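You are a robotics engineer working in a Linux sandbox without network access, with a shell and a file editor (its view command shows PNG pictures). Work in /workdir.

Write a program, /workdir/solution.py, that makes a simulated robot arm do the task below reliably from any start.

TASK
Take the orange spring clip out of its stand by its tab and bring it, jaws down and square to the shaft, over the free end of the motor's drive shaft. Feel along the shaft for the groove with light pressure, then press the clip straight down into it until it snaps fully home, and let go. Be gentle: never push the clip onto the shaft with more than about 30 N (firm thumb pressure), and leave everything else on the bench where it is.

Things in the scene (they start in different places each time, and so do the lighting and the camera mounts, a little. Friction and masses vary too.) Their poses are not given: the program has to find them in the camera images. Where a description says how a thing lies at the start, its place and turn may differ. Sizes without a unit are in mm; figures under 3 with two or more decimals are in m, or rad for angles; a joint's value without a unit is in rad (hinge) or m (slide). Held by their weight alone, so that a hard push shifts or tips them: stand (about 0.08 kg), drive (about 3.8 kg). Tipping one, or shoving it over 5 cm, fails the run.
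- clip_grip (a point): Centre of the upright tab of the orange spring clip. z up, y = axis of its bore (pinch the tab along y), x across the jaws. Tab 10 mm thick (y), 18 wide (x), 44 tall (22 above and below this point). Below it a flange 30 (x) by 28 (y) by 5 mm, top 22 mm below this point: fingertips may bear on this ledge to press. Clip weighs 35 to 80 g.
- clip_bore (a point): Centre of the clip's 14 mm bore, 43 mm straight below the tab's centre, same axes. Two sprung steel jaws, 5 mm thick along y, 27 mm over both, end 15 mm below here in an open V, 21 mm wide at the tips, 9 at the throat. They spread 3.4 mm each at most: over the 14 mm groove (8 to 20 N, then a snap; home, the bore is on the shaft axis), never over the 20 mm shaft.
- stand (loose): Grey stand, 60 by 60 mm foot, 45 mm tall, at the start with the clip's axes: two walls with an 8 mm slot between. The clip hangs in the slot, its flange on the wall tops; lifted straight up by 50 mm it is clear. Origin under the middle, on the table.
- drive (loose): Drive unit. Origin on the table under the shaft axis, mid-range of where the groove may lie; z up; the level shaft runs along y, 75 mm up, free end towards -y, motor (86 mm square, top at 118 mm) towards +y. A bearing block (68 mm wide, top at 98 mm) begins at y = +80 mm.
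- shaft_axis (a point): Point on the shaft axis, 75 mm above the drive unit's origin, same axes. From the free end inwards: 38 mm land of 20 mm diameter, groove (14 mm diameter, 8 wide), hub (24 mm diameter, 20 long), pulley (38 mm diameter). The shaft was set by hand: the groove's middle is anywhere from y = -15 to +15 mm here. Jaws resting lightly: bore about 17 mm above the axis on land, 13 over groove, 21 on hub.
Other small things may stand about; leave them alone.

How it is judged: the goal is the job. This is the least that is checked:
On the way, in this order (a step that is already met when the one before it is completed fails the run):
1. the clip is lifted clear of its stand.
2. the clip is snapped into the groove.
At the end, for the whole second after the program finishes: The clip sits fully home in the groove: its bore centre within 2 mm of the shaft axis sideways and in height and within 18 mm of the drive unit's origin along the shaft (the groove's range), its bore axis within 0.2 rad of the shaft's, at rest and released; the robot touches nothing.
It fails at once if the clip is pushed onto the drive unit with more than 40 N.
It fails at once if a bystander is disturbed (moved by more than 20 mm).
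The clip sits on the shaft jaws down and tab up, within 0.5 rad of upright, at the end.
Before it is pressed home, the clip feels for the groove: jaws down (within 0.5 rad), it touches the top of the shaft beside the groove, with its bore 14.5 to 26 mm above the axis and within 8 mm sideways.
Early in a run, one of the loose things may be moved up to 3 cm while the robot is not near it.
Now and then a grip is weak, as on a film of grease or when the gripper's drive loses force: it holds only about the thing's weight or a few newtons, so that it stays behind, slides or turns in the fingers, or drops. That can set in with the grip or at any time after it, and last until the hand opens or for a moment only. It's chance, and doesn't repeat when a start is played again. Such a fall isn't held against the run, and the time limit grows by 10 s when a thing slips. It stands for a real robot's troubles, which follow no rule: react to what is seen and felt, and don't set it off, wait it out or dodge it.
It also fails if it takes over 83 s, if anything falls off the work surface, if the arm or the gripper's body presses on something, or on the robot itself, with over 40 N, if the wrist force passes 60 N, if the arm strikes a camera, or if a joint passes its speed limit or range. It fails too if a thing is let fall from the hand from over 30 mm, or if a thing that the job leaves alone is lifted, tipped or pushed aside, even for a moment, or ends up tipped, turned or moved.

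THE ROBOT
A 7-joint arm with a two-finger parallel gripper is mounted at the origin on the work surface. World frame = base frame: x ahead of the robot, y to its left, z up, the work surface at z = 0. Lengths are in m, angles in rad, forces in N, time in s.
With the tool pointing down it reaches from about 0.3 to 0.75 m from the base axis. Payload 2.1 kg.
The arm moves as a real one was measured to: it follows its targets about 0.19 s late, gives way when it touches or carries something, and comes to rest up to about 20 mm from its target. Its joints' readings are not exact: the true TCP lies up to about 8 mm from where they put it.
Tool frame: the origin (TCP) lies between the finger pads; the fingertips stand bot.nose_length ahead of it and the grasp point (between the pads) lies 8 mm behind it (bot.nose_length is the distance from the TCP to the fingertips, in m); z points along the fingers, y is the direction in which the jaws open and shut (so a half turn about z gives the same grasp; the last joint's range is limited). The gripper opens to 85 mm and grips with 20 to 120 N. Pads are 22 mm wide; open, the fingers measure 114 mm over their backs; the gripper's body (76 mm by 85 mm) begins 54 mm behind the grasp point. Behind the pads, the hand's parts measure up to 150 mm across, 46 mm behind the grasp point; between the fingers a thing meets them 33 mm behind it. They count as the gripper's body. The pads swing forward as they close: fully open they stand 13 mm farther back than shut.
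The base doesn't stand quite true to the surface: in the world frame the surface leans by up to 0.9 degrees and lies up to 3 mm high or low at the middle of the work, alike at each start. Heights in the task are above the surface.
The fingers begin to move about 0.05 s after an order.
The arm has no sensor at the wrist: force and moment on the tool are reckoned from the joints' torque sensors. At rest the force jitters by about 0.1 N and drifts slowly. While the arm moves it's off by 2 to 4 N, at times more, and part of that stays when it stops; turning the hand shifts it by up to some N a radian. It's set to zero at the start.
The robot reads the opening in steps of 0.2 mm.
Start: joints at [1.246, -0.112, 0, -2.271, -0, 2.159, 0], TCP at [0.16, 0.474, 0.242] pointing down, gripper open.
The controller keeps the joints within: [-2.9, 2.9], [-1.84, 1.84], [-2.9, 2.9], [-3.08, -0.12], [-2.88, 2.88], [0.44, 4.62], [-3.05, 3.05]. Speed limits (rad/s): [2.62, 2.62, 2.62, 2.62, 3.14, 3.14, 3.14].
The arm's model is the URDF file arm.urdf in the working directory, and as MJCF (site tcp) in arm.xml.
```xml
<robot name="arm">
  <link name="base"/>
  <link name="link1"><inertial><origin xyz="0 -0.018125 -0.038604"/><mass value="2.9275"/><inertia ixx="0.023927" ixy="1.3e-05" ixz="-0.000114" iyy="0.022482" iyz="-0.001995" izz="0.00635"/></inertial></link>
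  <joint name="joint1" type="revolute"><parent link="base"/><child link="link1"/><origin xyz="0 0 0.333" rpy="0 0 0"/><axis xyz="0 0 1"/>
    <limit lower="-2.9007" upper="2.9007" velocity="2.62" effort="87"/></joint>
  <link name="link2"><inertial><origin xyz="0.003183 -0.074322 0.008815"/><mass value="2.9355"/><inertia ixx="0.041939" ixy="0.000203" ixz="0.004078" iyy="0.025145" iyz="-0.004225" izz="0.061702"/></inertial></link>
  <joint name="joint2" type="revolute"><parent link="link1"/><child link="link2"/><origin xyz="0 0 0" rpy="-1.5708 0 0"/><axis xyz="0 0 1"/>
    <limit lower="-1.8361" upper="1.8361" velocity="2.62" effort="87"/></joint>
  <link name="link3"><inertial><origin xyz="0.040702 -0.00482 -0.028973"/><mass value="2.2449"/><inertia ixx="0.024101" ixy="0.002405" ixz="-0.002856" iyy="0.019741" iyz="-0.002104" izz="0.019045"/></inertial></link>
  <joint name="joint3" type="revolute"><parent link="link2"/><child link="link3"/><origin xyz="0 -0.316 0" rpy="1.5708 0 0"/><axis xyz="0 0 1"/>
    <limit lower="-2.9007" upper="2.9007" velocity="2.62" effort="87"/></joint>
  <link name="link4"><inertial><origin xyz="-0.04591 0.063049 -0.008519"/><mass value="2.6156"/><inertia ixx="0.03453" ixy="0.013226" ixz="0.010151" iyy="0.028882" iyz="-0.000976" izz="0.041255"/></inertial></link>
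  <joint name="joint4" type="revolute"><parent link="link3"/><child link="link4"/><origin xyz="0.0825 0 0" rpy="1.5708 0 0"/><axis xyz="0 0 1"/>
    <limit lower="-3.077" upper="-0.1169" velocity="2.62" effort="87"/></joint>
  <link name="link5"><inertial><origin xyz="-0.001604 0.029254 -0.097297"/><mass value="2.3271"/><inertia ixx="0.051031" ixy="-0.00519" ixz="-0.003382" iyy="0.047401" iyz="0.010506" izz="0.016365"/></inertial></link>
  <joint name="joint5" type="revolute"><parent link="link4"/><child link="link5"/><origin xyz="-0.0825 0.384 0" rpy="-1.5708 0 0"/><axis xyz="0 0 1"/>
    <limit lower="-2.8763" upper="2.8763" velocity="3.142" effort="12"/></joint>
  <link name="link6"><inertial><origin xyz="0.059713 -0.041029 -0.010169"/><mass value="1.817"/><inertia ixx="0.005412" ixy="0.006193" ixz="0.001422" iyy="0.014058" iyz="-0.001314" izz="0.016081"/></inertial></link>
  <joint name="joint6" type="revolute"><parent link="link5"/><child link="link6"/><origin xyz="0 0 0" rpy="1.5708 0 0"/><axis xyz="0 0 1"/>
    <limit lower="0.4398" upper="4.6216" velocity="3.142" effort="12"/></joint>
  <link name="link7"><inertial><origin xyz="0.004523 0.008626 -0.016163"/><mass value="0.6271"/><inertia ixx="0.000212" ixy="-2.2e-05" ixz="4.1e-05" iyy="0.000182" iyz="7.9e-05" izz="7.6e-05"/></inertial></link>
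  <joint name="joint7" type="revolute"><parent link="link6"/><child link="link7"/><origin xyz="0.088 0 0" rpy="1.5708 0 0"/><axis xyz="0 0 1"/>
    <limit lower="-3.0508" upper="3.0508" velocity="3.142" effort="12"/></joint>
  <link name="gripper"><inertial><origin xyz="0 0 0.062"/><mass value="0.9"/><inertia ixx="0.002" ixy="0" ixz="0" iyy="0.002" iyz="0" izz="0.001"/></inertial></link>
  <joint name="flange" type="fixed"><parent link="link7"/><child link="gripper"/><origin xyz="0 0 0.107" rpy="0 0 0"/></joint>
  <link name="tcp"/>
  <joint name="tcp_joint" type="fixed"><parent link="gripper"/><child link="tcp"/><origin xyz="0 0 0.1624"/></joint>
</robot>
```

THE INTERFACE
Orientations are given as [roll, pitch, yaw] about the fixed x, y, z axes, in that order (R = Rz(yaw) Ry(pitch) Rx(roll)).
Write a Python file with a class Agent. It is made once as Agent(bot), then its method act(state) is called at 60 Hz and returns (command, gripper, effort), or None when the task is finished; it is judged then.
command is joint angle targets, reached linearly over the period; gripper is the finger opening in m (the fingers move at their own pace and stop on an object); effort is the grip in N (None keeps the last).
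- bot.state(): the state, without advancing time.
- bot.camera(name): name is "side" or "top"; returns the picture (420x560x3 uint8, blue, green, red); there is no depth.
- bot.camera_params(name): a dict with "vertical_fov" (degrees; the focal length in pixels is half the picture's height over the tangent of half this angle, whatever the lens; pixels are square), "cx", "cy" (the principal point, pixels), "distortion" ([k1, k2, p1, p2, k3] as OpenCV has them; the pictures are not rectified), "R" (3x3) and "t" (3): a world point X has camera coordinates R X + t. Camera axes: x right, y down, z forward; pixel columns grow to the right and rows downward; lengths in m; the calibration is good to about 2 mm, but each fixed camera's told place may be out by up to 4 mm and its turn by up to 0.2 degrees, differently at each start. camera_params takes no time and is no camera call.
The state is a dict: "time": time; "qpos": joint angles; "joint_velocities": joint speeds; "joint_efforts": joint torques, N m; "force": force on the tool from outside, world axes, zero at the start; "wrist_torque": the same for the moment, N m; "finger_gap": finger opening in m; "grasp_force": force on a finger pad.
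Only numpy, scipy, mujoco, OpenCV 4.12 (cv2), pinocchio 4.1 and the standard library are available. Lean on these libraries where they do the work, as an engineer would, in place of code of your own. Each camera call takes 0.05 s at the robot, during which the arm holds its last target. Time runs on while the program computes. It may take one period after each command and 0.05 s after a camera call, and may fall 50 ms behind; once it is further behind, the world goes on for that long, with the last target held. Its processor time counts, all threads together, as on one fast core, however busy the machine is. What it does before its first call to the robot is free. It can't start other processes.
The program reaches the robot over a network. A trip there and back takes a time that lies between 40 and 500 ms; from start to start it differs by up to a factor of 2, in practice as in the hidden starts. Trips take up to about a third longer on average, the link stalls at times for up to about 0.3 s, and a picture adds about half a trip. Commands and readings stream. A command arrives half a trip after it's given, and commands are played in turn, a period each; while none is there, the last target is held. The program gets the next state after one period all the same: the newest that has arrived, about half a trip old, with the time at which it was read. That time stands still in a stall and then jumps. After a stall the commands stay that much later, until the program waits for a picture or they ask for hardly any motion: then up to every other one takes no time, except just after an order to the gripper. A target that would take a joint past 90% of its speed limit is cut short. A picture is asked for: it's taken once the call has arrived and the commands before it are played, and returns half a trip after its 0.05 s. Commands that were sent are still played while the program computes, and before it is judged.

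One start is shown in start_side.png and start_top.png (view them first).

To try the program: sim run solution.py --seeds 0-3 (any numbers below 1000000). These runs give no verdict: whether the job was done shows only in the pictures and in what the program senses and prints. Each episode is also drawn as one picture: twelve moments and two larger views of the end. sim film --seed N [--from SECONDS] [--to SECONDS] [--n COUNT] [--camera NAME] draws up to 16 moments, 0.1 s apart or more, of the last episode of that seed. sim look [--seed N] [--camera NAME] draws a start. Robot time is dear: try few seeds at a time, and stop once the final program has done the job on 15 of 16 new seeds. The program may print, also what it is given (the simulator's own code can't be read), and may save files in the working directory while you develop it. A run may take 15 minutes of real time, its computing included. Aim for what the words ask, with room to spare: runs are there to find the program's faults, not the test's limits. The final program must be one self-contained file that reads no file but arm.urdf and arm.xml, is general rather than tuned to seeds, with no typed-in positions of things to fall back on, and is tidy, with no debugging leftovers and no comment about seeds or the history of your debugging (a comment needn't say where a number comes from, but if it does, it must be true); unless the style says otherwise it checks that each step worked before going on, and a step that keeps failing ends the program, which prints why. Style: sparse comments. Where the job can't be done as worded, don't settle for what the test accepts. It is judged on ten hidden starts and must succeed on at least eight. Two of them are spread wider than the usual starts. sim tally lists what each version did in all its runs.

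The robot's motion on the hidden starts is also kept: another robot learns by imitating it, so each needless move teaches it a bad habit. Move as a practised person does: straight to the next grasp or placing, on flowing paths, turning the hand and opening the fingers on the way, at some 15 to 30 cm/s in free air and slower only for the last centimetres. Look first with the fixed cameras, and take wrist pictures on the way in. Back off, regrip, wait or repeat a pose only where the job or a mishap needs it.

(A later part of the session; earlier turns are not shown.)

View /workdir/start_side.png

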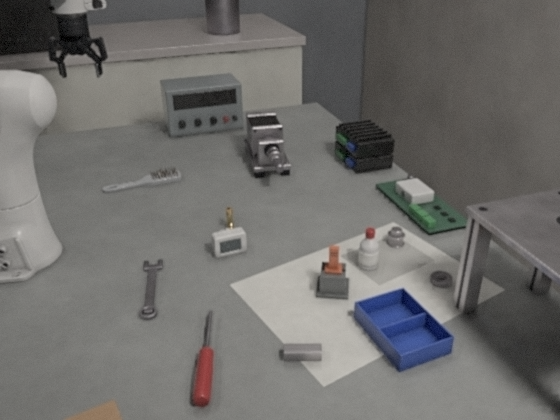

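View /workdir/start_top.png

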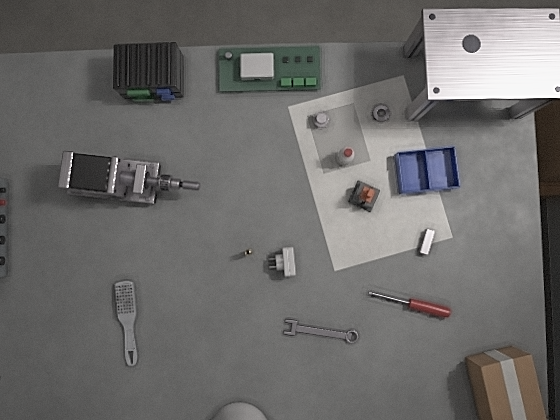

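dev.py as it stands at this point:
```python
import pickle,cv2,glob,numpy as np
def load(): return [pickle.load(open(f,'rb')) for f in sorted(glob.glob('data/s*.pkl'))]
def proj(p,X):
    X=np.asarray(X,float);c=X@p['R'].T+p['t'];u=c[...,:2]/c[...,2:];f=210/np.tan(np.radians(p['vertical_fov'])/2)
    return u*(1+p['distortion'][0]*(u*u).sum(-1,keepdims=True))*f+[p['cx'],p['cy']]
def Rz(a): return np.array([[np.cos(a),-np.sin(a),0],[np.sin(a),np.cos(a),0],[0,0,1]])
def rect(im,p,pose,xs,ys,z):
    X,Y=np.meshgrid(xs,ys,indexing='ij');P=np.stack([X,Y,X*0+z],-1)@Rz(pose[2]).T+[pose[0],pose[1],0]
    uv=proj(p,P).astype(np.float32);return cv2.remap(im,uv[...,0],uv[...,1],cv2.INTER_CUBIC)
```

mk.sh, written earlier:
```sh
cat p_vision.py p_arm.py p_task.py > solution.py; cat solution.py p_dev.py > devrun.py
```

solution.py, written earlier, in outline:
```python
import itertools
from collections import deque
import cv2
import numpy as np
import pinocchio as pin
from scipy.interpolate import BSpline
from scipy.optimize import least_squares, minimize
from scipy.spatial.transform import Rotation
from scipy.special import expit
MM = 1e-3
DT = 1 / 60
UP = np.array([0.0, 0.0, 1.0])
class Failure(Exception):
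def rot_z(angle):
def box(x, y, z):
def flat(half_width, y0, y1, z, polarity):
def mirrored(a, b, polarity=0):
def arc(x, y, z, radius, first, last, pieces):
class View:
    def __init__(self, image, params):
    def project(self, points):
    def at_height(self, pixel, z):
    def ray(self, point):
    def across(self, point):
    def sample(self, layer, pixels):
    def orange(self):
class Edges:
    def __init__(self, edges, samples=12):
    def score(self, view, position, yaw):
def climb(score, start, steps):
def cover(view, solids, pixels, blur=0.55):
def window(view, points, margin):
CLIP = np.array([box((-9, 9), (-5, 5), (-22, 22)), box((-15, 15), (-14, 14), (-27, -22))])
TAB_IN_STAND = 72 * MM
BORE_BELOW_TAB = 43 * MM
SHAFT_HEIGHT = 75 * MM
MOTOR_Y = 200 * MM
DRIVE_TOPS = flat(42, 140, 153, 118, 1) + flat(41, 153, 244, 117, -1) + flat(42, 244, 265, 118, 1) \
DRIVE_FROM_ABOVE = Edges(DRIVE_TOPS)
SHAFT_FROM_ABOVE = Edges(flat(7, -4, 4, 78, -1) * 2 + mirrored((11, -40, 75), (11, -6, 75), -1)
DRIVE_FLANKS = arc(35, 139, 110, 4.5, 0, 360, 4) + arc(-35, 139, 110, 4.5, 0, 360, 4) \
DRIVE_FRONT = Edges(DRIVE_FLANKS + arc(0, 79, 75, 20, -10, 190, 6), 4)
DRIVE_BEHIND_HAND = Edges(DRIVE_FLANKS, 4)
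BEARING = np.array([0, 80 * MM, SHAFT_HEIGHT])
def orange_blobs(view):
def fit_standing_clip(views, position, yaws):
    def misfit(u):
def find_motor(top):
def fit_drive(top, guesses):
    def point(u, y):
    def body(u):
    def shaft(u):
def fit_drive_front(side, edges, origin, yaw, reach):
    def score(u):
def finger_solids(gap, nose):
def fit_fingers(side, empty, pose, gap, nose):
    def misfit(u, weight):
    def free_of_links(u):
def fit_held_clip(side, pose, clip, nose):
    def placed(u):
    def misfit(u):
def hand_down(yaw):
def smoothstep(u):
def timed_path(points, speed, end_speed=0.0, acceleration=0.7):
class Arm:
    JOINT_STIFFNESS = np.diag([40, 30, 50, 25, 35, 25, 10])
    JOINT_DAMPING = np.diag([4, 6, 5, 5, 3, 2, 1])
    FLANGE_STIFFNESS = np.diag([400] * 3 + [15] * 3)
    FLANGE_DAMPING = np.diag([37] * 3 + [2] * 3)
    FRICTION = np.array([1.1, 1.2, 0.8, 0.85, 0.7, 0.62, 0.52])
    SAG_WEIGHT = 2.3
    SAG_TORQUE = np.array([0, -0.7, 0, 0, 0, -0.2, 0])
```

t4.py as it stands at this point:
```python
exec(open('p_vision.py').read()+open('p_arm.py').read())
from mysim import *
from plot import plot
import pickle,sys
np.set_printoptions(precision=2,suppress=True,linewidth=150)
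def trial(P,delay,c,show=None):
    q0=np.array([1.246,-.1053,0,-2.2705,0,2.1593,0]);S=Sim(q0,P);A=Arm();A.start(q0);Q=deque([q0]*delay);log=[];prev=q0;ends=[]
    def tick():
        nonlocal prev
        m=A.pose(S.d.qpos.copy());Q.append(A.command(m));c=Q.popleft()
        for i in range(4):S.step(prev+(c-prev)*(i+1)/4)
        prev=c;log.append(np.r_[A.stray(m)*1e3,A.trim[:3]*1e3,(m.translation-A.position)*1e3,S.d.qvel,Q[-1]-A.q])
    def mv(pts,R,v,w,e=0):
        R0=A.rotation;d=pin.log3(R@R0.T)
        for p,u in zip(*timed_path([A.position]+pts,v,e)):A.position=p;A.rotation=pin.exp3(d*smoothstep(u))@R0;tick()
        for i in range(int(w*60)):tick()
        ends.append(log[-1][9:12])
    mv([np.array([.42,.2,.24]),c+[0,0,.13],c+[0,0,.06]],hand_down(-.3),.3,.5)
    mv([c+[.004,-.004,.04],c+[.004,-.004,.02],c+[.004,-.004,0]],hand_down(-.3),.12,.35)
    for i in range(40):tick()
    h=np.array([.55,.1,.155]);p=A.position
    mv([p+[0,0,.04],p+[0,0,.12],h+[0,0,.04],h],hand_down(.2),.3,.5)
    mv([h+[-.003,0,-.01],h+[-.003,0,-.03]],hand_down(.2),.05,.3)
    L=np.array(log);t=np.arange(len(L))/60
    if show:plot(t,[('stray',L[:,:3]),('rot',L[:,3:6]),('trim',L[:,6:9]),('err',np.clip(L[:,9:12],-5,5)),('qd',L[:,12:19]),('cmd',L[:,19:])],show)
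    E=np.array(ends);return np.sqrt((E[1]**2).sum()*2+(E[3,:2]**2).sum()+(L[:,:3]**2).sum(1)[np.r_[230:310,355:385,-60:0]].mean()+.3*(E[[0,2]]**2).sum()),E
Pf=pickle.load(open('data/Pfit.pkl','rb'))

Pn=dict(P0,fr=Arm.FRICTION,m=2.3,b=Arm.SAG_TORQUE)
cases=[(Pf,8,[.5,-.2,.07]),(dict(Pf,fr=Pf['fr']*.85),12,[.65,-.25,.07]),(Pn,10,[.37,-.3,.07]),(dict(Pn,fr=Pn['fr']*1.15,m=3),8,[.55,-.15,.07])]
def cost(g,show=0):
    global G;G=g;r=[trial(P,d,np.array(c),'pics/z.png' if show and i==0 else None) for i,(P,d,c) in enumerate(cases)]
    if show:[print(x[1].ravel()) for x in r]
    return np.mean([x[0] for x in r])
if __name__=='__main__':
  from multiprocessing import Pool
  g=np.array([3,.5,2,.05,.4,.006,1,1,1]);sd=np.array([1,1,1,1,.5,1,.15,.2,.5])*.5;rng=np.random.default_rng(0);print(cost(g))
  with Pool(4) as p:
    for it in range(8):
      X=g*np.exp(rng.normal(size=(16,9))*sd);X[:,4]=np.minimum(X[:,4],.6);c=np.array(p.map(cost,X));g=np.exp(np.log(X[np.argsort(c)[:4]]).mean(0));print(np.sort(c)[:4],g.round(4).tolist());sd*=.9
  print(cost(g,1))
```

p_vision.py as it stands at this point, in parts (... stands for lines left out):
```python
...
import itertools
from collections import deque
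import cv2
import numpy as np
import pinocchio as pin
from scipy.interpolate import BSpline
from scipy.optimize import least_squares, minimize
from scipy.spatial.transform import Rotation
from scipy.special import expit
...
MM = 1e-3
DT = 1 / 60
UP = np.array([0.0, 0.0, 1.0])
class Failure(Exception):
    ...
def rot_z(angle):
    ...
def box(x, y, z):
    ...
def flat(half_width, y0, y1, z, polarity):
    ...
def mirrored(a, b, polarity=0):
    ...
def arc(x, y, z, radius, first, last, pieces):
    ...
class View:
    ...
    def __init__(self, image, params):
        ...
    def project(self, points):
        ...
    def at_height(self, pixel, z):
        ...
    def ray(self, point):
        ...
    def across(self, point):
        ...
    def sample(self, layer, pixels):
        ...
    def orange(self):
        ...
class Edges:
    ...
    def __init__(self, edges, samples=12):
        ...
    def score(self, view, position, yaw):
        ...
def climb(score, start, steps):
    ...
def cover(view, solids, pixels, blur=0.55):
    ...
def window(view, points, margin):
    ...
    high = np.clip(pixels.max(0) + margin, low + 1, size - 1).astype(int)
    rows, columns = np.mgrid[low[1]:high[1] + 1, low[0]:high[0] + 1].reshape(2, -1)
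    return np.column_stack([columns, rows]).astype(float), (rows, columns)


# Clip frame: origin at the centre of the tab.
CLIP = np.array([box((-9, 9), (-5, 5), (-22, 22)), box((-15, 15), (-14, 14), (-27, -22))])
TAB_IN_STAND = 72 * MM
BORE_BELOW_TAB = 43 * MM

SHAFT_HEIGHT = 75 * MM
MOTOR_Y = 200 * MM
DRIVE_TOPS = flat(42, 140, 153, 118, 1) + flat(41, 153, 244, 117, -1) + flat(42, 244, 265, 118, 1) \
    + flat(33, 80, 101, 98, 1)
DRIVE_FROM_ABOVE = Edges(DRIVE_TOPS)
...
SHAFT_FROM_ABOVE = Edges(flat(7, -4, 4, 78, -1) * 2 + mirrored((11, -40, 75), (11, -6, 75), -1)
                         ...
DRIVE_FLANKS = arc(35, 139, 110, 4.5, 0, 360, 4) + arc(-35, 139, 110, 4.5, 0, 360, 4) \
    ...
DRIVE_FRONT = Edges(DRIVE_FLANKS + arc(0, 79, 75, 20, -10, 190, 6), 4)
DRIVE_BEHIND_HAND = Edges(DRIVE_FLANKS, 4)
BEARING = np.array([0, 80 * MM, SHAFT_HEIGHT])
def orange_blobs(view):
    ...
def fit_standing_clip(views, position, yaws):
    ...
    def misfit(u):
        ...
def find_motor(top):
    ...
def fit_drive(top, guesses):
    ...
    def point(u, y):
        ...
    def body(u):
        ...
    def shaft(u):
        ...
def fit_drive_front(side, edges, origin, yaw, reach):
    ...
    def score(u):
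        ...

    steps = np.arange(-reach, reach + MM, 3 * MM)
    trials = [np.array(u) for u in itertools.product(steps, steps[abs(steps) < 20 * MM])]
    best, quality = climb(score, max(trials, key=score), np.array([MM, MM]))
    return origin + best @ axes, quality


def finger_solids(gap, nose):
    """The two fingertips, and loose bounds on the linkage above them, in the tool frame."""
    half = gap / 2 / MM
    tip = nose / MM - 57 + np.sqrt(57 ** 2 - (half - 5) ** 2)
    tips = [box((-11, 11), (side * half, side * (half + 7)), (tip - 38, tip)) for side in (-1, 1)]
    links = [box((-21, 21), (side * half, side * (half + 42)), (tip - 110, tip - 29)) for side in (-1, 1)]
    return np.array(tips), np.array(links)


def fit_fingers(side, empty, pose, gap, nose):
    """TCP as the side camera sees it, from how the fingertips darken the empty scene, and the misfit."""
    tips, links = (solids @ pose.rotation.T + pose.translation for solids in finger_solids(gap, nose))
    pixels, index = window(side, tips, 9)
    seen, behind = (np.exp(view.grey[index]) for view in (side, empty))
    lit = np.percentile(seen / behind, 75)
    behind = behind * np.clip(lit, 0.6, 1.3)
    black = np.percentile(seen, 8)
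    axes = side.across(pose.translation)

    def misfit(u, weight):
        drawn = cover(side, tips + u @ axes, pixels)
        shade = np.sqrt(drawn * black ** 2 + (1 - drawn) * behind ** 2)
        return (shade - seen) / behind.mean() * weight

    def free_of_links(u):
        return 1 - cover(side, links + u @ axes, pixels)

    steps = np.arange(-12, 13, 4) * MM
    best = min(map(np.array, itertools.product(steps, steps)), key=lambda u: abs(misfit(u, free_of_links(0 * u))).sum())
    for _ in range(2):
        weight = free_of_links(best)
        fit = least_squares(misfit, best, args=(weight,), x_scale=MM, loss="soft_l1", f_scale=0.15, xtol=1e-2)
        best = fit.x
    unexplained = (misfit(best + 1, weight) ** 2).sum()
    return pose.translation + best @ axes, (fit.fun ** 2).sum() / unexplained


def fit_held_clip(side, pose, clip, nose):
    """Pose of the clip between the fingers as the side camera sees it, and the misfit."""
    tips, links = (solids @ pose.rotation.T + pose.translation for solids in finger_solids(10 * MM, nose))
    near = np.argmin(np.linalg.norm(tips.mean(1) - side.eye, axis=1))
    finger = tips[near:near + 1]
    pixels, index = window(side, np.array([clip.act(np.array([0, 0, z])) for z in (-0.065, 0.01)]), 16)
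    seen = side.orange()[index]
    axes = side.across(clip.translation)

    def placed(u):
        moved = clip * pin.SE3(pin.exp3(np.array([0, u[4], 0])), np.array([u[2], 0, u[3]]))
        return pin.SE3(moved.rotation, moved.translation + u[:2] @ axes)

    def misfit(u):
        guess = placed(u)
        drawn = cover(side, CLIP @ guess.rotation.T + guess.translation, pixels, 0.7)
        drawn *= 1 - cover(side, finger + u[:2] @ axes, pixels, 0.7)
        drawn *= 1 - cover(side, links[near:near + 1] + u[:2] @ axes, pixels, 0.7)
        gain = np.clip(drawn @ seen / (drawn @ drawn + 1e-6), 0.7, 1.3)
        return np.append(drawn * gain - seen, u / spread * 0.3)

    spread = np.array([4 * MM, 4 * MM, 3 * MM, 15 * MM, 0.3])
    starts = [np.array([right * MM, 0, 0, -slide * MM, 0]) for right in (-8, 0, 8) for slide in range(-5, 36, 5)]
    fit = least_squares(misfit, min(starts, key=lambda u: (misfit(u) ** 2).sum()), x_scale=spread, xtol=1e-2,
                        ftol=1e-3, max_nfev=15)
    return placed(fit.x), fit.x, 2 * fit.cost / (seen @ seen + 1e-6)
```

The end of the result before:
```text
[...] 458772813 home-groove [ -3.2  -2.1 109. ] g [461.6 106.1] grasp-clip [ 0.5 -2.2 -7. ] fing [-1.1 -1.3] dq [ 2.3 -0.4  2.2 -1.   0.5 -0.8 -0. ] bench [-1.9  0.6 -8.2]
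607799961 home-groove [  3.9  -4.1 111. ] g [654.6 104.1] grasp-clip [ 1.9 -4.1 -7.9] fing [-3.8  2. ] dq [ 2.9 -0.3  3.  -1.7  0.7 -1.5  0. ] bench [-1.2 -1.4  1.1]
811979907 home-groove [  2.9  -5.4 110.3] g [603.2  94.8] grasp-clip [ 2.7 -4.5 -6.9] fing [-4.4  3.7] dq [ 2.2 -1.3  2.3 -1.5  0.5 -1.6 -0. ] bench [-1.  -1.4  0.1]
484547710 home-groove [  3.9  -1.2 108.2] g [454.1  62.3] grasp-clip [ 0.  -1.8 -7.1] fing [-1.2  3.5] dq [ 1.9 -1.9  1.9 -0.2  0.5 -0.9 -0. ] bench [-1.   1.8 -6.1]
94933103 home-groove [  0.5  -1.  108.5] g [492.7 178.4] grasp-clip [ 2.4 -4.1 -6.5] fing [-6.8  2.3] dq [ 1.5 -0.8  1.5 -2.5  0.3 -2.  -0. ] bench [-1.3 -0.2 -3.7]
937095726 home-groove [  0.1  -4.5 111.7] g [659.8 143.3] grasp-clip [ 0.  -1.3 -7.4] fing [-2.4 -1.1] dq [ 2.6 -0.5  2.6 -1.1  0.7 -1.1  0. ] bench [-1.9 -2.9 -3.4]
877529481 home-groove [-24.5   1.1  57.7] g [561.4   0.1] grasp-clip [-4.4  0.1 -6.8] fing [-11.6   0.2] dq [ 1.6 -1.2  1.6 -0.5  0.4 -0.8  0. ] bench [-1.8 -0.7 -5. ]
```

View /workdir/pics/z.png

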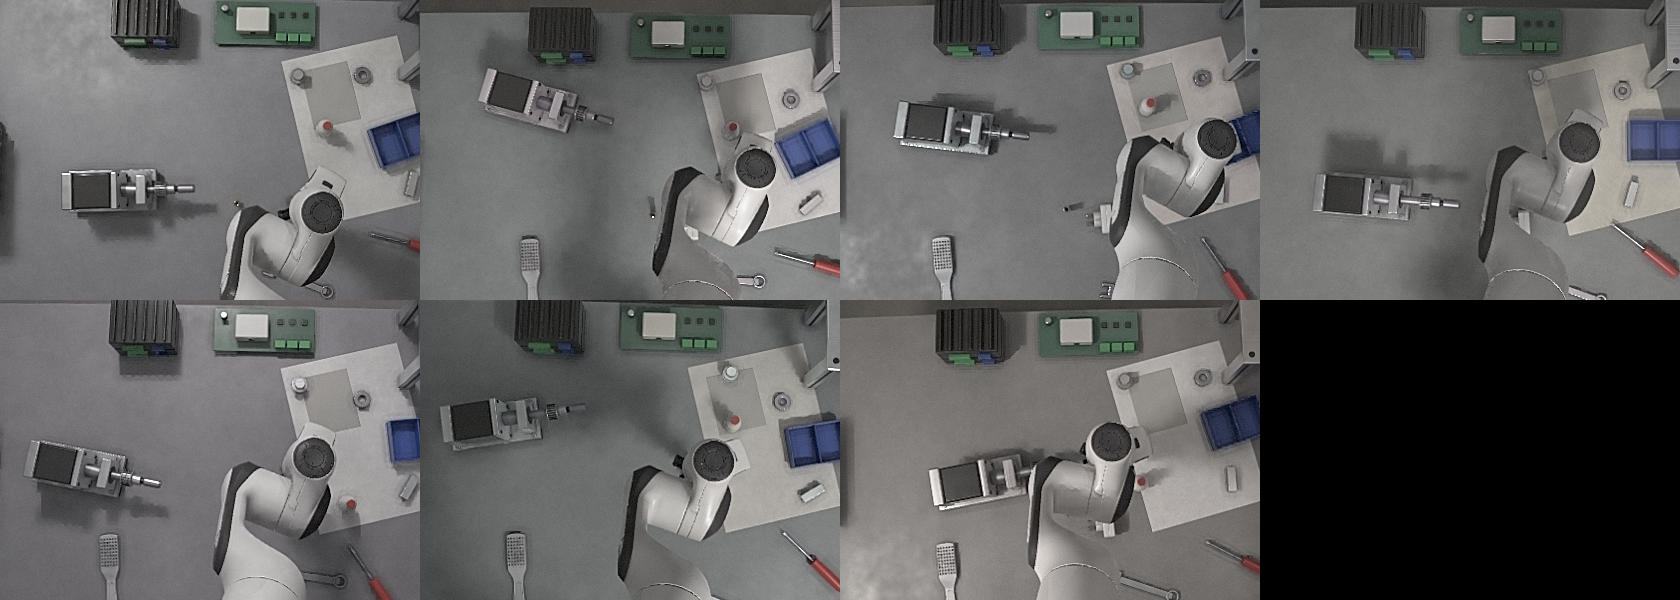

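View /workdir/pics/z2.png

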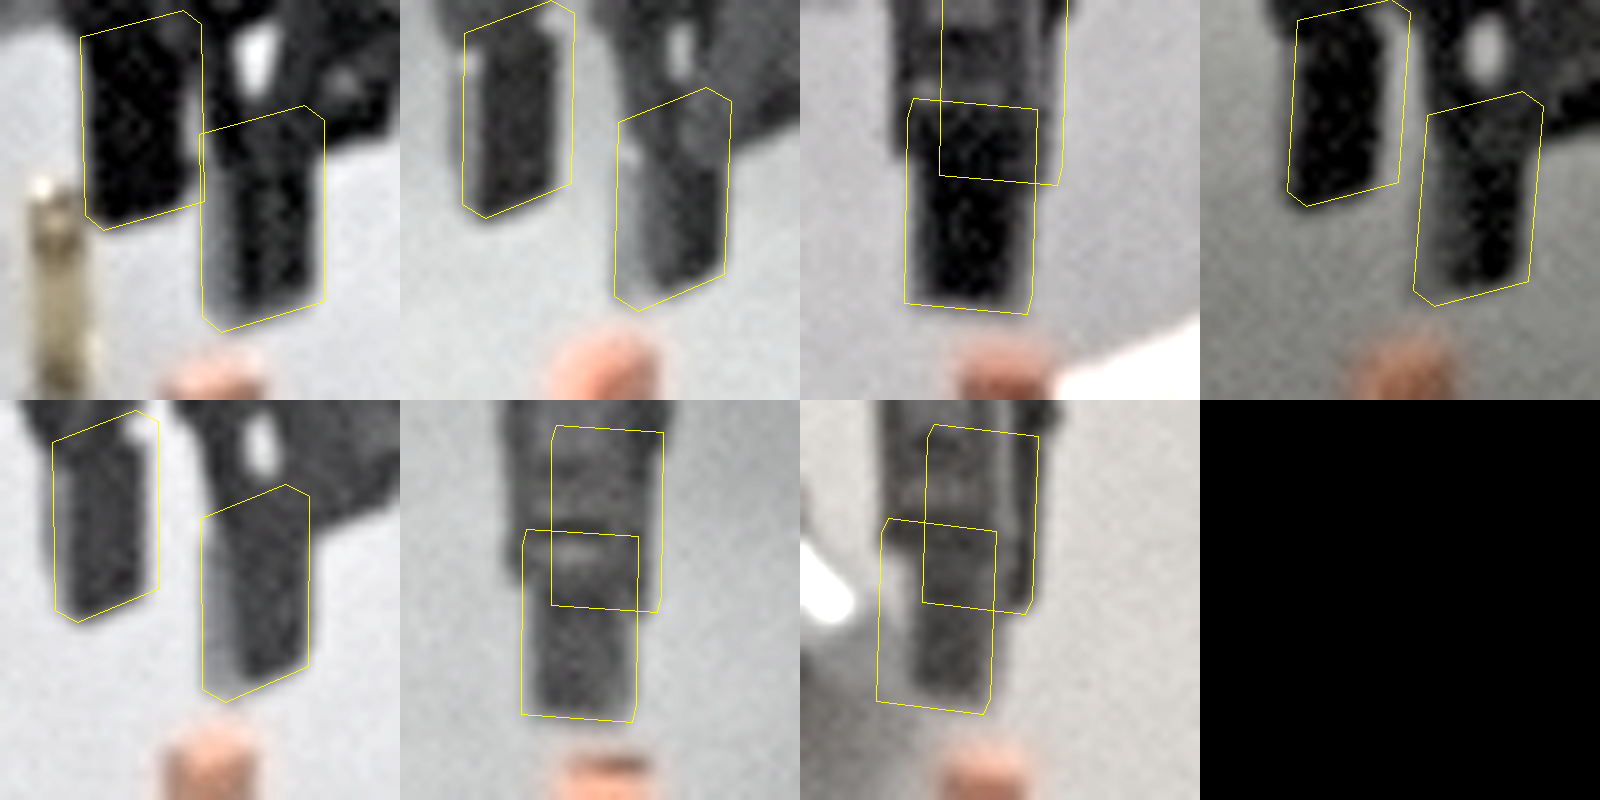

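```bash
cd /workdir; cat > a9.py <<'E'
from solution import *
import pickle,sys
from dev import rect
np.set_printoptions(precision=1,suppress=True,linewidth=170)
out=[]
for n in sys.argv[1:]:
    L,P,I=pickle.load(open('data/r_%s.pkl'%n,'rb'));xs=np.arange(-.045,.045,.00035)
    z=[cv2.convertScaleAbs(rect(p[2],p[3],(*I['clip'][:2],I['yaw']),xs,xs,.045),alpha=1.5) for p in(P[0],P[-1])]
    for a in z:a[::6,128]=a[128,::6]=(0,255,255)
    out.append(np.vstack(z))
    i=[i for i,l in enumerate(L) if l['tag'].startswith('pick') and l['finger_gap']<.036][0];R=rot_z(I['yaw'])
    print(n,[(round(l['finger_gap']*1e3),*((l['force']-L[i]['force'])@R)[1:].round(1).tolist()) for l in L[i:i+30:2]])
cv2.imwrite('pics/z.png',np.hstack(out))
E
python a9.py 458772813 607799961 811979907 484547710 94933103 937095726 877529481
```

View /workdir/pics/z.png

```text
458772813 [(35, 0.0, 0.0), (32, 0.1, -0.0), (29, 0.0, -0.1), (27, 0.1, 0.0), (24, 0.0, -0.0), (21, 0.1, -0.1), (19, 0.1, -0.0), (16, 0.1, -0.0), (14, 0.1, -0.0), (11, -0.0, 0.2), (9, 0.2, 3.5), (10, 0.7, 1.3), (10, 0.7, 1.2), (10, 0.6, 1.2), (10, 0.7, 1.3)]
607799961 [(35, 0.0, 0.0), (32, -0.0, -0.0), (30, -0.6, 1.8), (27, -0.8, 0.7), (24, -0.6, 0.5), (22, -0.8, 0.4), (19, -0.6, 0.3), (17, -0.3, 0.8), (14, 0.1, 1.2), (11, 0.1, -0.0), (10, 0.6, 4.8), (9, -0.6, 1.8), (9, -0.6, 1.8), (9, -0.6, 1.8), (9, -0.6, 1.8)]
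811979907 [(36, 0.0, 0.0), (33, -0.0, 0.0), (31, -0.0, 0.1), (28, -0.4, 1.7), (25, -0.2, 1.4), (23, 0.0, 0.2), (21, 0.1, 0.2), (17, 0.3, 0.9), (15, 0.7, 1.2), (12, 0.5, -0.1), (10, 0.4, 3.6), (9, 0.3, 2.0), (9, 0.3, 2.0), (9, 0.3, 2.0), (9, 0.3, 2.0)]
484547710 [(36, 0.0, 0.0), (33, -0.0, -0.1), (31, 0.0, -0.1), (28, -0.0, -0.1), (26, -0.0, -0.2), (23, -0.1, -0.2), (20, -0.1, -0.2), (17, -0.2, -0.1), (15, -0.5, 0.1), (12, -0.3, -0.2), (10, 0.1, 2.3), (9, 0.1, 0.8), (9, 0.1, 0.8), (9, 0.1, 0.9), (9, 0.1, 0.8)]
94933103 [(36, 0.0, 0.0), (34, 0.0, 0.1), (31, -0.0, 0.1), (28, 0.0, 0.1), (25, 0.1, 0.2), (23, 0.0, 0.2), (20, -0.0, 0.2), (17, -0.1, 0.3), (15, 0.0, 0.3), (12, 0.1, 0.5), (10, 0.1, 2.8), (10, -0.4, 0.3), (10, -0.4, 0.3), (10, -0.4, 0.3), (10, -0.4, 0.3)]
937095726 [(35, 0.0, 0.0), (32, -0.1, 0.1), (30, -0.2, -0.0), (27, -0.1, -0.1), (24, -0.2, -0.0), (22, -0.2, -0.0), (19, -0.2, -0.1), (17, -0.3, -0.0), (14, -0.3, -0.1), (12, -0.3, -0.1), (9, -0.1, 2.1), (9, -0.0, 0.6), (9, 0.0, 0.6), (9, 0.0, 0.7), (9, 0.0, 0.7)]
877529481 [(35, 0.0, 0.0), (32, -0.0, 0.1), (30, 0.1, -0.0), (27, -0.0, -0.0), (24, -0.0, -0.0), (22, -0.1, -0.1), (19, -0.6, 0.3), (16, -0.6, 0.0), (13, -0.5, 0.1), (11, 0.0, -0.0), (9, -0.2, 0.9), (9, -0.3, 2.8), (9, -0.2, 2.8), (9, -0.2, 2.8), (9, -0.3, 2.8)]
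```

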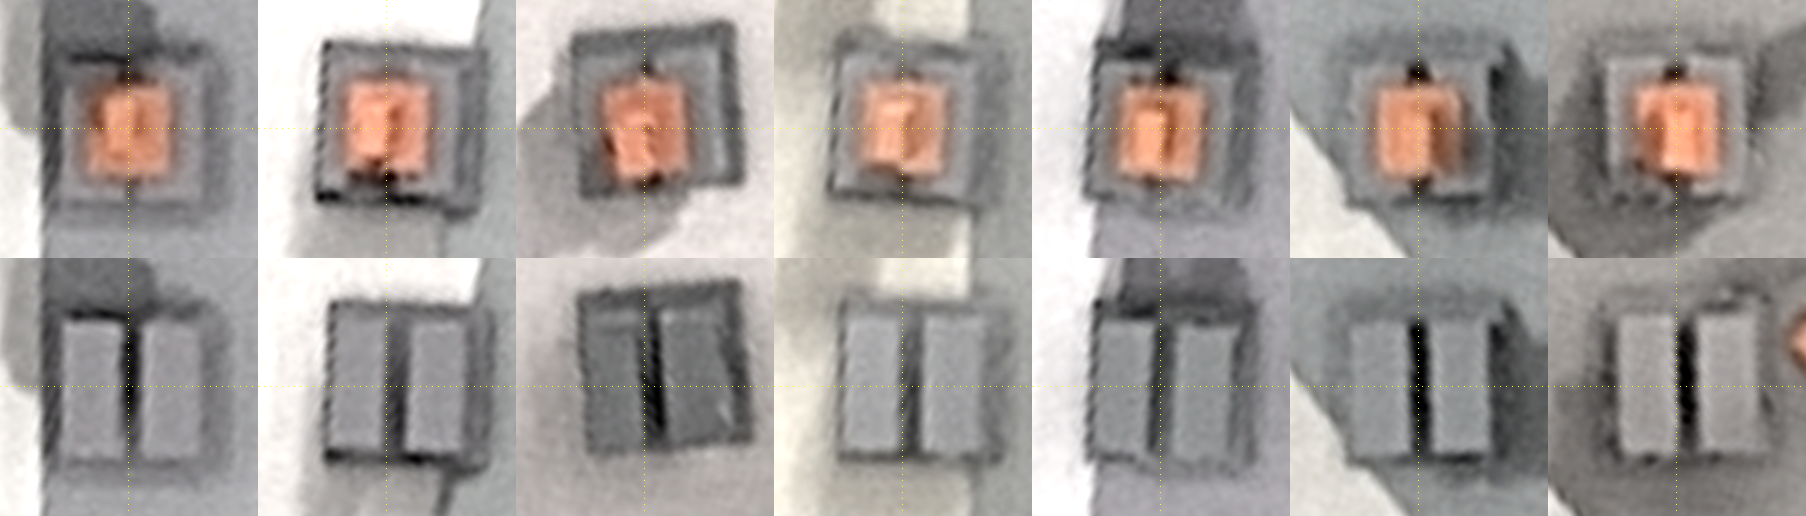

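```bash
cd /workdir; cat > a10.py <<'E'
import solution as S
from solution import *
import pickle
np.set_printoptions(precision=1,suppress=True,linewidth=170)
k=Arm();R=['458772813','607799961','811979907','484547710','94933103','937095726','877529481']
L,PP=pickle.load(open('data/exp1.pkl','rb'));C=[PP[i] for i in(10,12,14,15,16)]
for n in R:
    L,P,I=pickle.load(open('data/r_%s.pkl'%n,'rb'));C+=[p for p in P if p[1]=='side' and p[0] in('carry.settle',)]
held=pin.SE3(hand_down(0),np.array([0,0,.011-.022]))
def fit(side,pose,clip,nose,pw,blur,hw):
    tips, links = (solids @ pose.rotation.T + pose.translation for solids in finger_solids(10 * MM, nose))
    tips=np.array([box((-hw,hw),(s*5,s*12),(-27,11)) for s in(-1,1)])@ pose.rotation.T + pose.translation
    near = np.argmin(np.linalg.norm(tips.mean(1) - side.eye, axis=1))
    hide=np.array([tips[near],links[near]])
    pixels, index = window(side, np.array([clip.act(np.array([0, 0, z])) for z in (-0.065, 0.01)]), 16)
    shape=(np.ptp(index[0])+1,-1)
    b,g,r=side.colour[index].T;o=side.orange()[index];seen=r**pw-b**pw;seen=seen-np.median(seen[o<.3]);seen=np.maximum(seen,0)*(cv2.dilate((o>.5).reshape(shape).astype(np.uint8),np.ones((5,5))).ravel());seen/=np.sort(seen)[-15]
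    axes = side.across(clip.translation)
    def placed(u):
        moved = clip * pin.SE3(pin.exp3(np.array([0, u[4], 0])), np.array([u[2], 0, u[3]]))
        return pin.SE3(moved.rotation, moved.translation + u[:2] @ axes)
    def draw(u):
        guess = placed(u)
        drawn = cover(side, CLIP @ guess.rotation.T + guess.translation, pixels, 0.3)*(1 - cover(side, hide + u[:2] @ axes, pixels, 0.3))
        drawn=cv2.GaussianBlur(drawn.reshape(shape),(0,0),blur).ravel()
        return drawn*np.clip(drawn @ seen / (drawn @ drawn + 1e-6), 0.7, 2)
    misfit=lambda u:np.append(draw(u) - seen, u / spread * 0.3)
    spread = np.array([3 * MM, 3 * MM, 2 * MM, 15 * MM, 0.3])
    starts = [np.array([right * MM, 0, 0, -slide * MM, 0]) for right in (-6, 0, 6) for slide in range(-5, 36, 5)]
    f = least_squares(misfit, min(starts, key=lambda u: (misfit(u) ** 2).sum()), x_scale=spread, xtol=1e-3,ftol=1e-4, max_nfev=25)
    fl=np.array([0,0,-.0245])
    return np.r_[f.x*[1e3,1e3,1e3,1e3,100],axes@(placed(f.x).act(fl)-clip.act(fl))*1e3,200*f.cost/(seen@seen)],np.vstack([cv2.resize(a.reshape(shape),(160,240),interpolation=0) for a in(seen,draw(f.x))])
for pw,blur,hw in((1,1.2,11),(1,1.5,11),(1,1.2,9),(1,1.5,9),(2,1.5,9)):
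    r=[fit(View(c[2],c[3]),k.pose(c[4]['qpos']),k.pose(c[4]['qpos'])*held,.011,pw,blur,hw) for c in C];X=np.array([x[0] for x in r]);print(pw,blur,hw,X.mean(0),X.std(0))
    if(pw,blur,hw)==(1,1.2,9):print(X);cv2.imwrite('pics/z.png',cv2.convertScaleAbs(np.hstack([x[1] for x in r]),alpha=200))
E
python a10.py
```

View /workdir/pics/z.png

```text
1 1.2 11 [-4.4  1.5  0.2 -8.1 -2.2 -3.7 -5.8  6. ] [2.2 2.9 1.3 1.9 7.  1.6 3.7 0.9]
1 1.5 11 [-4.6  0.6  0.2 -6.5 -2.8 -3.7 -5.3  5.5] [2.1 2.9 1.3 2.5 6.9 1.5 3.8 1. ]
1 1.2 9 [-5.2  0.8  0.8 -7.4 -3.2 -3.7 -5.8  5.6] [2.  2.8 1.4 2.1 6.5 1.5 3.7 1. ]
[[ -3.7   4.3  -0.9  -4.4  -0.   -4.5   0.4   3.9]
 [ -4.3   2.4  -0.9  -4.3  -4.8  -3.9  -1.4   4.6]
 [ -4.    1.6   1.5  -5.    1.1  -2.8  -3.    6.1]
 [ -4.5   2.7   0.4  -6.7  -2.5  -3.3  -3.4   5.5]
 [ -2.8   4.6   0.6  -9.6   6.4  -3.8  -4.2   5.2]
 [ -4.2  -3.8   1.1  -9.5  -8.2  -1.2 -12.2   4.7]
 [ -7.5  -1.4   0.   -8.6 -16.5  -3.4  -8.9   6.4]
 [ -5.3   2.4  -0.3  -7.8   6.4  -7.1  -5.    6.4]
 [ -3.    0.5   0.9  -5.4   0.6  -2.2  -4.5   4.7]
 [ -7.2   1.8  -0.1 -10.9 -10.1  -4.8  -8.2   6.7]
 [ -6.8  -4.1   3.2  -8.3  -7.6  -2.4 -10.8   6.8]
 [ -9.7  -1.8   3.9  -8.5  -3.7  -5.7  -8.6   6.7]]
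1 1.5 9 [-5.2  0.   0.6 -6.2 -4.  -3.7 -5.5  5.2] [2.  2.8 1.5 2.3 6.  1.5 3.8 1.3]
2 1.5 9 [-5.1 -3.1  0.  -1.4 -6.5 -3.6 -4.2 11.2] [1.9 2.7 1.6 3.8 5.5 1.5 4.1 2.9]
```

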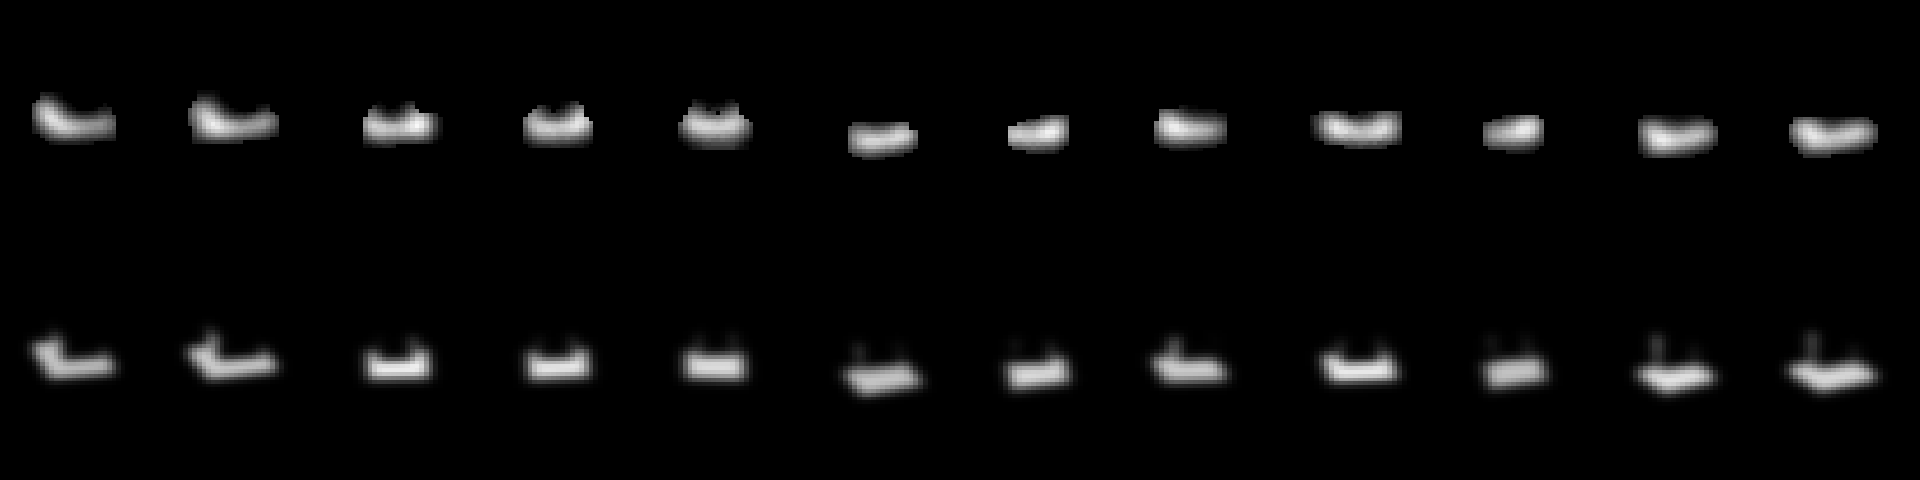

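```bash
cd /workdir; python - <<'E'
s=open('p_vision.py').read()
a=s.index('def fit_held_clip')
s=s[:a]+'''def fit_held_clip(side, hand, held, nose):
    """How the clip sits in the hand, where the side camera sees its flange, and the misfit."""
    tips, links = (solids @ hand.rotation.T + hand.translation for solids in finger_solids(10 * MM, nose))
    near = np.argmin(np.linalg.norm(tips.mean(1) - side.eye, axis=1))
    in_front = np.array([tips[near], links[near]])
    pixels, index = window(side, np.array([hand.act(np.array([0, 0, z])) for z in (-0.015, 0.06)]), 17)
    shape = (np.ptp(index[0]) + 1, -1)
    orange = side.orange()[index] > 0.5
    if orange.sum() < 12:
        return held, None, np.inf
    redness = side.colour[index] @ [-1, 0, 1]
    seen = np.maximum(redness - np.median(redness), 0)
    seen *= cv2.dilate(orange.reshape(shape).astype(np.uint8), np.ones((5, 5))).ravel()
    seen /= np.sort(seen)[-15] + 1
    axes = side.across(hand.translation)
    spread = np.array([2 * MM, 2 * MM, 3 * MM, 15 * MM, 0.2])

    def slipped(u):
        return held * pin.SE3(pin.exp3(np.array([0, u[4], 0])), np.array([u[2], 0, u[3]]))

    def misfit(u):
        clip, shift = hand * slipped(u), u[:2] @ axes
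        drawn = cover(side, CLIP @ clip.rotation.T + clip.translation + shift, pixels, 0.3)
        drawn *= 1 - cover(side, in_front + shift, pixels, 0.3)
        drawn = cv2.GaussianBlur(drawn.reshape(shape), (0, 0), 1.4).ravel()
        gain = np.clip(drawn @ seen / (drawn @ drawn + 1e-6), 0.7, 2)
        return np.append(drawn * gain - seen, 0.3 * u / spread)

    starts = [np.array([0, 0, 0, -slide * MM, tilt]) for slide in range(-4, 37, 8) for tilt in (-0.4, 0, 0.4)]
    fit = least_squares(misfit, min(starts, key=lambda u: (misfit(u) ** 2).sum()), x_scale=spread, xtol=1e-2,
                        ftol=1e-3, max_nfev=15)
    return slipped(fit.x), (hand * slipped(fit.x)).act(FLANGE) + fit.x[:2] @ axes, 2 * fit.cost / (seen @ seen)
'''
s=s.replace("TAB_IN_STAND =","FLANGE = np.array([0, 0, -24.5 * MM])\nTAB_IN_STAND =")
s=s.replace('''    behind = behind * np.clip(lit, 0.6, 1.3)
''','''    behind = np.maximum(behind * np.clip(lit, 0.6, 1.3), seen)
''')
s=s.replace("tips = [box((-11, 11), (side * half, side * (half + 7)), (tip - 38, tip))","tips = [box((-HW, HW), (side * half, side * (half + 7)), (tip - 38, tip))").replace("def finger_solids","HW=11\ndef finger_solids")
open('p_vision.py','w').write(s)
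E
sh mk.sh; cat > a11.py <<'E'
import solution as S
from solution import *
import pickle
np.set_printoptions(precision=2,suppress=True,linewidth=170)
k=Arm();R=['458772813','607799961','811979907','484547710','94933103','937095726','877529481']
D=[pickle.load(open('data/r_%s.pkl'%n,'rb')) for n in R]
for S.HW in(11,10,9,8):
  o=[]
  for L,P,I in D:
    tag,c,im,pr,st,*_=P[2];h=k.pose(st['qpos']);v=View(im,pr);r=fit_fingers(v,View(*P[1][2:4]),h,st['finger_gap'],.011);o.append([*v.across(r[0])@(r[0]-h.translation)*1e3,r[1]])
  print(S.HW,np.array(o).T)
E
python a11.py
```

```text
11 [[ -1.11  -3.86  -4.41  -1.26  -6.77  -2.4  -11.55]
 [ -1.33   1.99   3.68   3.48   2.26  -1.1    0.16]
 [  0.06   0.12   0.12   0.15   0.08   0.31   0.5 ]]
10 [[ -1.96  -4.44  -4.29  -1.91  -7.28  -2.33 -10.53]
 [ -1.65   1.58   3.53   3.17   1.8   -1.31   0.08]
 [  0.06   0.09   0.08   0.12   0.06   0.27   0.48]]
9 [[-2.78 -4.52 -4.45 -2.54 -7.39 -2.62 -9.77]
 [-1.95  1.33  3.45  2.83  1.52 -1.44 -0.04]
 [ 0.06  0.08  0.07  0.12  0.05  0.27  0.49]]
8 [[-3.62 -4.37 -4.7  -3.03 -7.45 -2.81 -9.43]
 [-2.2   1.22  3.41  2.53  1.28 -1.55 -0.05]
 [ 0.07  0.08  0.09  0.12  0.06  0.28  0.47]]
```

```bash
cd /workdir; python - <<'E'
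s=open('p_vision.py').read()
s=s.replace("HW=11\n","").replace("(-HW, HW)","(-9.5, 9.5)")
s=s.replace("    black = np.percentile(seen, 8)\n","    black = np.percentile(seen[cover(side, tips, pixels) > 0.5], 30)\n")
open('p_vision.py','w').write(s)
E
sh mk.sh; cat > cal.py <<'E'
from solution import *
import pickle
np.set_printoptions(precision=2,suppress=True,linewidth=170)
k=Arm()
RUNS={'458772813':(3,0),'607799961':(4.5,1),'811979907':(3.8,1),'484547710':(3,0),'94933103':(1,0),'937095726':(.5,0),'877529481':(5.5,0)}
G=dict(joints=[.004]*7,bench=[2e-3,.009,.009],top0=[1e-3]*3,side0=[1e-3]*3,bias=[1e-3]*4)
Lc=dict(top=[2e-3]*3+[.0014]*3,side=[2e-3]*3+[.0014]*3,clip=[.05]*2,d0=[.05]*2,d1=[.05]*2,held=[.02]*3)
sl={};sp=[]
for n,v in list(G.items())+[((r,n),v) for r in RUNS for n,v in Lc.items()]: sl[n]=slice(len(sp),len(sp)+len(v));sp+=v
H=[];Z=[];W=[];N=[]
for r,(nudge,touch) in RUNS.items():
    L,P,I=pickle.load(open('data/r_%s.pkl'%r,'rb'))
    def lk(**b):
        M=np.zeros((3,len(sp)))
        for n,v in b.items():M[:,sl[n if n in G else (r,n)]]=v
        return M
    def add(name,ax,M,z,s):
        for i,(a,b) in enumerate(zip(np.atleast_2d(ax)@M,np.atleast_2d(ax)@z)):H.append(a);Z.append(b);W.append(1e3/s);N.append(name+str(i))
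    def obs(name,c,v,p,M,seen,s=.8,b=None):
        M=M+lk(**{c:np.hstack([np.eye(3),pin.skew(v.eye-p)]),c+'0':np.eye(3)})
        if b is not None:M=M+lk(bias=np.outer(v.across(p)[1],np.eye(4)[b]))
        add(name,v.across(p),M,seen-p,s)
    bench=lambda n,p:lk(bench=np.outer(UP,[1,p[0]-.5,p[1]]),**{n:np.eye(3,2)})
    top,side=View(*P[0][2:4]),View(*P[1][2:4]);c=I['clip'];Rc=rot_z(I['yaw'])
    (a,b),_,_=fit_standing_clip([top,side],c,[I['yaw']]);obs('ct','top',top,c,bench('clip',c),a);obs('cs','side',side,c,bench('clip',c),b,b=0)
    o,y,g,_=fit_drive(top,find_motor(top));B=o+rot_z(y)@BEARING;obs('dt','top',top,B,bench('d0',B),B)
    s_,q=fit_drive_front(side,DRIVE_FRONT,o+b-a,y,.015);obs('ds','side',side,B,bench('d0',B),B+s_-o,b=1)
    p=[p for p in P if p[0]=='pick.settle' and p[1]=='side'][-1];st=p[4];h=k.pose(st['qpos']);v=View(*p[2:4]);s_,m=fit_fingers(v,side,h,st['finger_gap'],.011);print(round(m,2),end=' ')
    obs('fi','side',v,h.translation,lk(joints=k.jacobian(st['qpos'])[:3]),s_,b=2)
    i=[i for i,l in enumerate(L) if l['tag'].startswith('carry') and not L[i-1]['tag'].startswith('carry')][-1];q=L[i]['qpos'];h=k.pose(q);Mh=lk(joints=k.jacobian(q)[:3])
    held=pin.SE3(hand_down(0),np.array([0,0,-.011]));tab=(h*held).translation
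    add('gr',Rc.T[[0,2]],Mh+lk(held=h.rotation)-bench('clip',c),c-tab,.4);add('hy',[0,1,0],lk(held=np.eye(3)),np.zeros(3),.2)
    add('nudge',Rc.T[1],Mh-bench('clip',c),c-h.translation+Rc[:,1]*nudge*1e-3,1.2)
    if touch:add('touch',UP,lk(held=np.eye(3)),np.zeros(3),.6)
    if r=='877529481':continue
    D=pin.SE3(I['drive']);B=D.act(BEARING);obs('dt','top',top,B,bench('d1',B),B)
    p=[p for p in P if p[0]=='carry.settle'][-1];st=p[4];h=k.pose(st['qpos']);v=View(*p[2:4])
    s_,q=fit_drive_front(v,DRIVE_BEHIND_HAND,D.translation+b-a,np.arctan2(D.rotation[1,0],D.rotation[0,0]),.015);obs('db','side',v,B,bench('d1',B),B+s_-D.translation,b=1)
    for p in(p,[p for p in P if p[0]=='press'][-1]):
        st=p[4];h=k.pose(st['qpos']);v=View(*p[2:4]);_,fl,m=fit_held_clip(v,pin.SE3(h.rotation,h.translation+[-.003,0,-.003]),held,.011);n0=(h*held).act(FLANGE)
        obs('fl'+p[0][:2],'side',v,n0,lk(joints=k.jacobian(st['qpos'])[:3],held=h.rotation),fl,1,b=3)
    gp=D.act(np.array([0,I['groove'],.075]))
    for q,ax,off,s in((st['qpos'],D.rotation.T[[0,2]],0,.7),([l for l in L if l['tag']=='feel'][-1]['qpos'],D.rotation.T[1],.0018,1)):
        h=k.pose(q);bore=(h*held).act(np.array([0,0,-.043]))
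        add('home' if not off else 'wall',ax,lk(joints=k.jacobian(q)[:3],held=h.rotation)-bench('d1',gp),gp+D.rotation[:,1]*off-bore,s)
H,Z,W,N,sp=map(np.array,(H,Z,W,N,sp));A=np.vstack([H*W[:,None],np.diag(1/sp)]);x=np.linalg.lstsq(A,np.r_[Z*W,sp*0],rcond=None)[0];C=np.linalg.inv(A.T@A)
print()
for n in G:print(n,x[sl[n]]*1e3,np.sqrt(np.diag(C))[sl[n]]*1e3)
for n in sorted(set(N)):print(n,((Z-H@x)*1e3)[N==n])
for r in RUNS:print(r,*[x[sl[r,n]]*1e3 for n in('top','side','held')])
q0=np.array([0,.3,0,-2.2,0,2.5,0])
for p in([.5,-.2,.065],[.55,.1,.11]):print(k.jacobian(k.solve(q0,np.array(p),hand_down(0),20))@x[:7]*1e3)
E
python cal.py
```

```text
0.06 0.08 0.08 0.12 0.04 0.27 0.5 
joints [ 1.22  2.54  1.31 -4.12  2.55 -3.07 -0.  ] [2.97 2.25 2.79 2.37 3.89 3.49 4.  ]
bench [-1.48 10.99 -5.2 ] [0.88 3.13 1.05]
top0 [0.3  1.03 0.55] [0.8  0.79 0.94]
side0 [-0.72  0.89 -0.34] [0.81 0.92 0.86]
bias [ 0.19  0.17  2.66 -3.21] [0.59 0.59 0.6  0.58]
cs0 [-1.83 -0.89  0.93 -0.52 -0.7   0.46 -0.08]
cs1 [ 0.16 -0.02 -0.16  0.03 -0.11 -0.09  0.31]
ct0 [ 1.01 -0.3  -0.32 -0.71  0.51  0.21 -0.34]
ct1 [ 0.88 -0.39 -0.04  0.61 -0.42  0.62  0.2 ]
db0 [ 1.7  -0.41  0.5   0.01  0.19  0.43]
db1 [-0.41  0.1  -0.39  0.06  0.26 -0.56]
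ds0 [-0.25 -0.11  0.35  0.87  0.11  0.19 -0.03]
ds1 [ 0.01  0.54  0.44  0.    0.42 -0.27 -0.09]
dt0 [ 0.24  0.95  0.17 -0.01 -0.26  0.05 -0.84 -0.1  -0.11  0.62 -0.21 -0.3   0.02]
dt1 [-0.06  0.67 -0.17 -0.19 -0.3   0.2   0.24 -0.18 -0.17  0.36  0.07  0.44  0.04]
fi0 [ 0.06  0.32 -0.04  0.21 -0.3   0.51 -0.43]
fi1 [ 0.01  0.97  0.36  0.27 -0.48  0.83 -0.27]
flca0 [-2.49  1.12 -1.42 -0.4  -0.38 -1.43]
flca1 [-0.9  -0.83 -0.19  0.26 -0.69  0.13]
flpr0 [ 2.97  0.47 -1.27 -0.28  0.97 -0.77]
flpr1 [ 0.78 -1.6   0.25 -0.54  0.42 -0.3 ]
gr0 [-0.72 -0.11  0.27  0.13 -0.3   0.23  0.  ]
gr1 [-0.28  0.2   0.05  0.06 -0.19  0.14 -0.  ]
home0 [ 1.99 -0.38  0.46 -0.05  0.65  0.24]
home1 [ 0.88 -0.1  -0.4  -0.07  0.7  -0.36]
hy0 [-0.01 -0.05  0.02 -0.01  0.02  0.05 -0.  ]
nudge0 [ 1.53  2.31  0.69  0.31  1.2  -1.02  1.15]
touch0 [-0.42 -0.16]
wall0 [-0.03 -0.14 -0.16 -0.25  0.61  0.19]
458772813 [ 0.11 -0.23  1.33 -0.05 -0.05 -1.29] [-0.07  0.04 -1.85 -1.21  0.11 -1.92] [3.7  0.01 2.32]
607799961 [-0.49  0.76 -1.01  0.35  0.37 -0.05] [-0.36  0.74 -0.09 -0.41  0.69 -0.16] [0.74 0.05 0.42]
811979907 [ 0.21  1.63 -0.22  0.91 -0.1   0.43] [ 0.33  0.33  1.57  0.65 -0.62  0.73] [-0.21 -0.02  0.16]
484547710 [-0.11  0.15  0.55  0.07  0.03  1.08] [ 1.2   0.84  1.01  0.55 -0.54 -0.95] [0.4  0.01 0.41]
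94933103 [-0.68 -0.43  0.08 -0.17  0.39 -0.76] [-2.    0.7  -0.3   0.79  0.53  0.11] [ 2.69 -0.02  1.52]
937095726 [ 0.16  0.39  1.31  0.35 -0.19  0.5 ] [ 1.19 -0.14 -1.36 -1.78  0.06  0.07] [ 2.7  -0.05  1.02]
877529481 [ 1.99  1.87  0.17  1.07 -1.14  0.11] [-3.16  1.02 -0.32  0.09  0.83  1.61] [6.66 0.   1.21]
[-2.88  2.91 -3.15  5.27  8.38  0.35]
[-3.74  1.09 -3.34  0.21  9.93  0.56]
```

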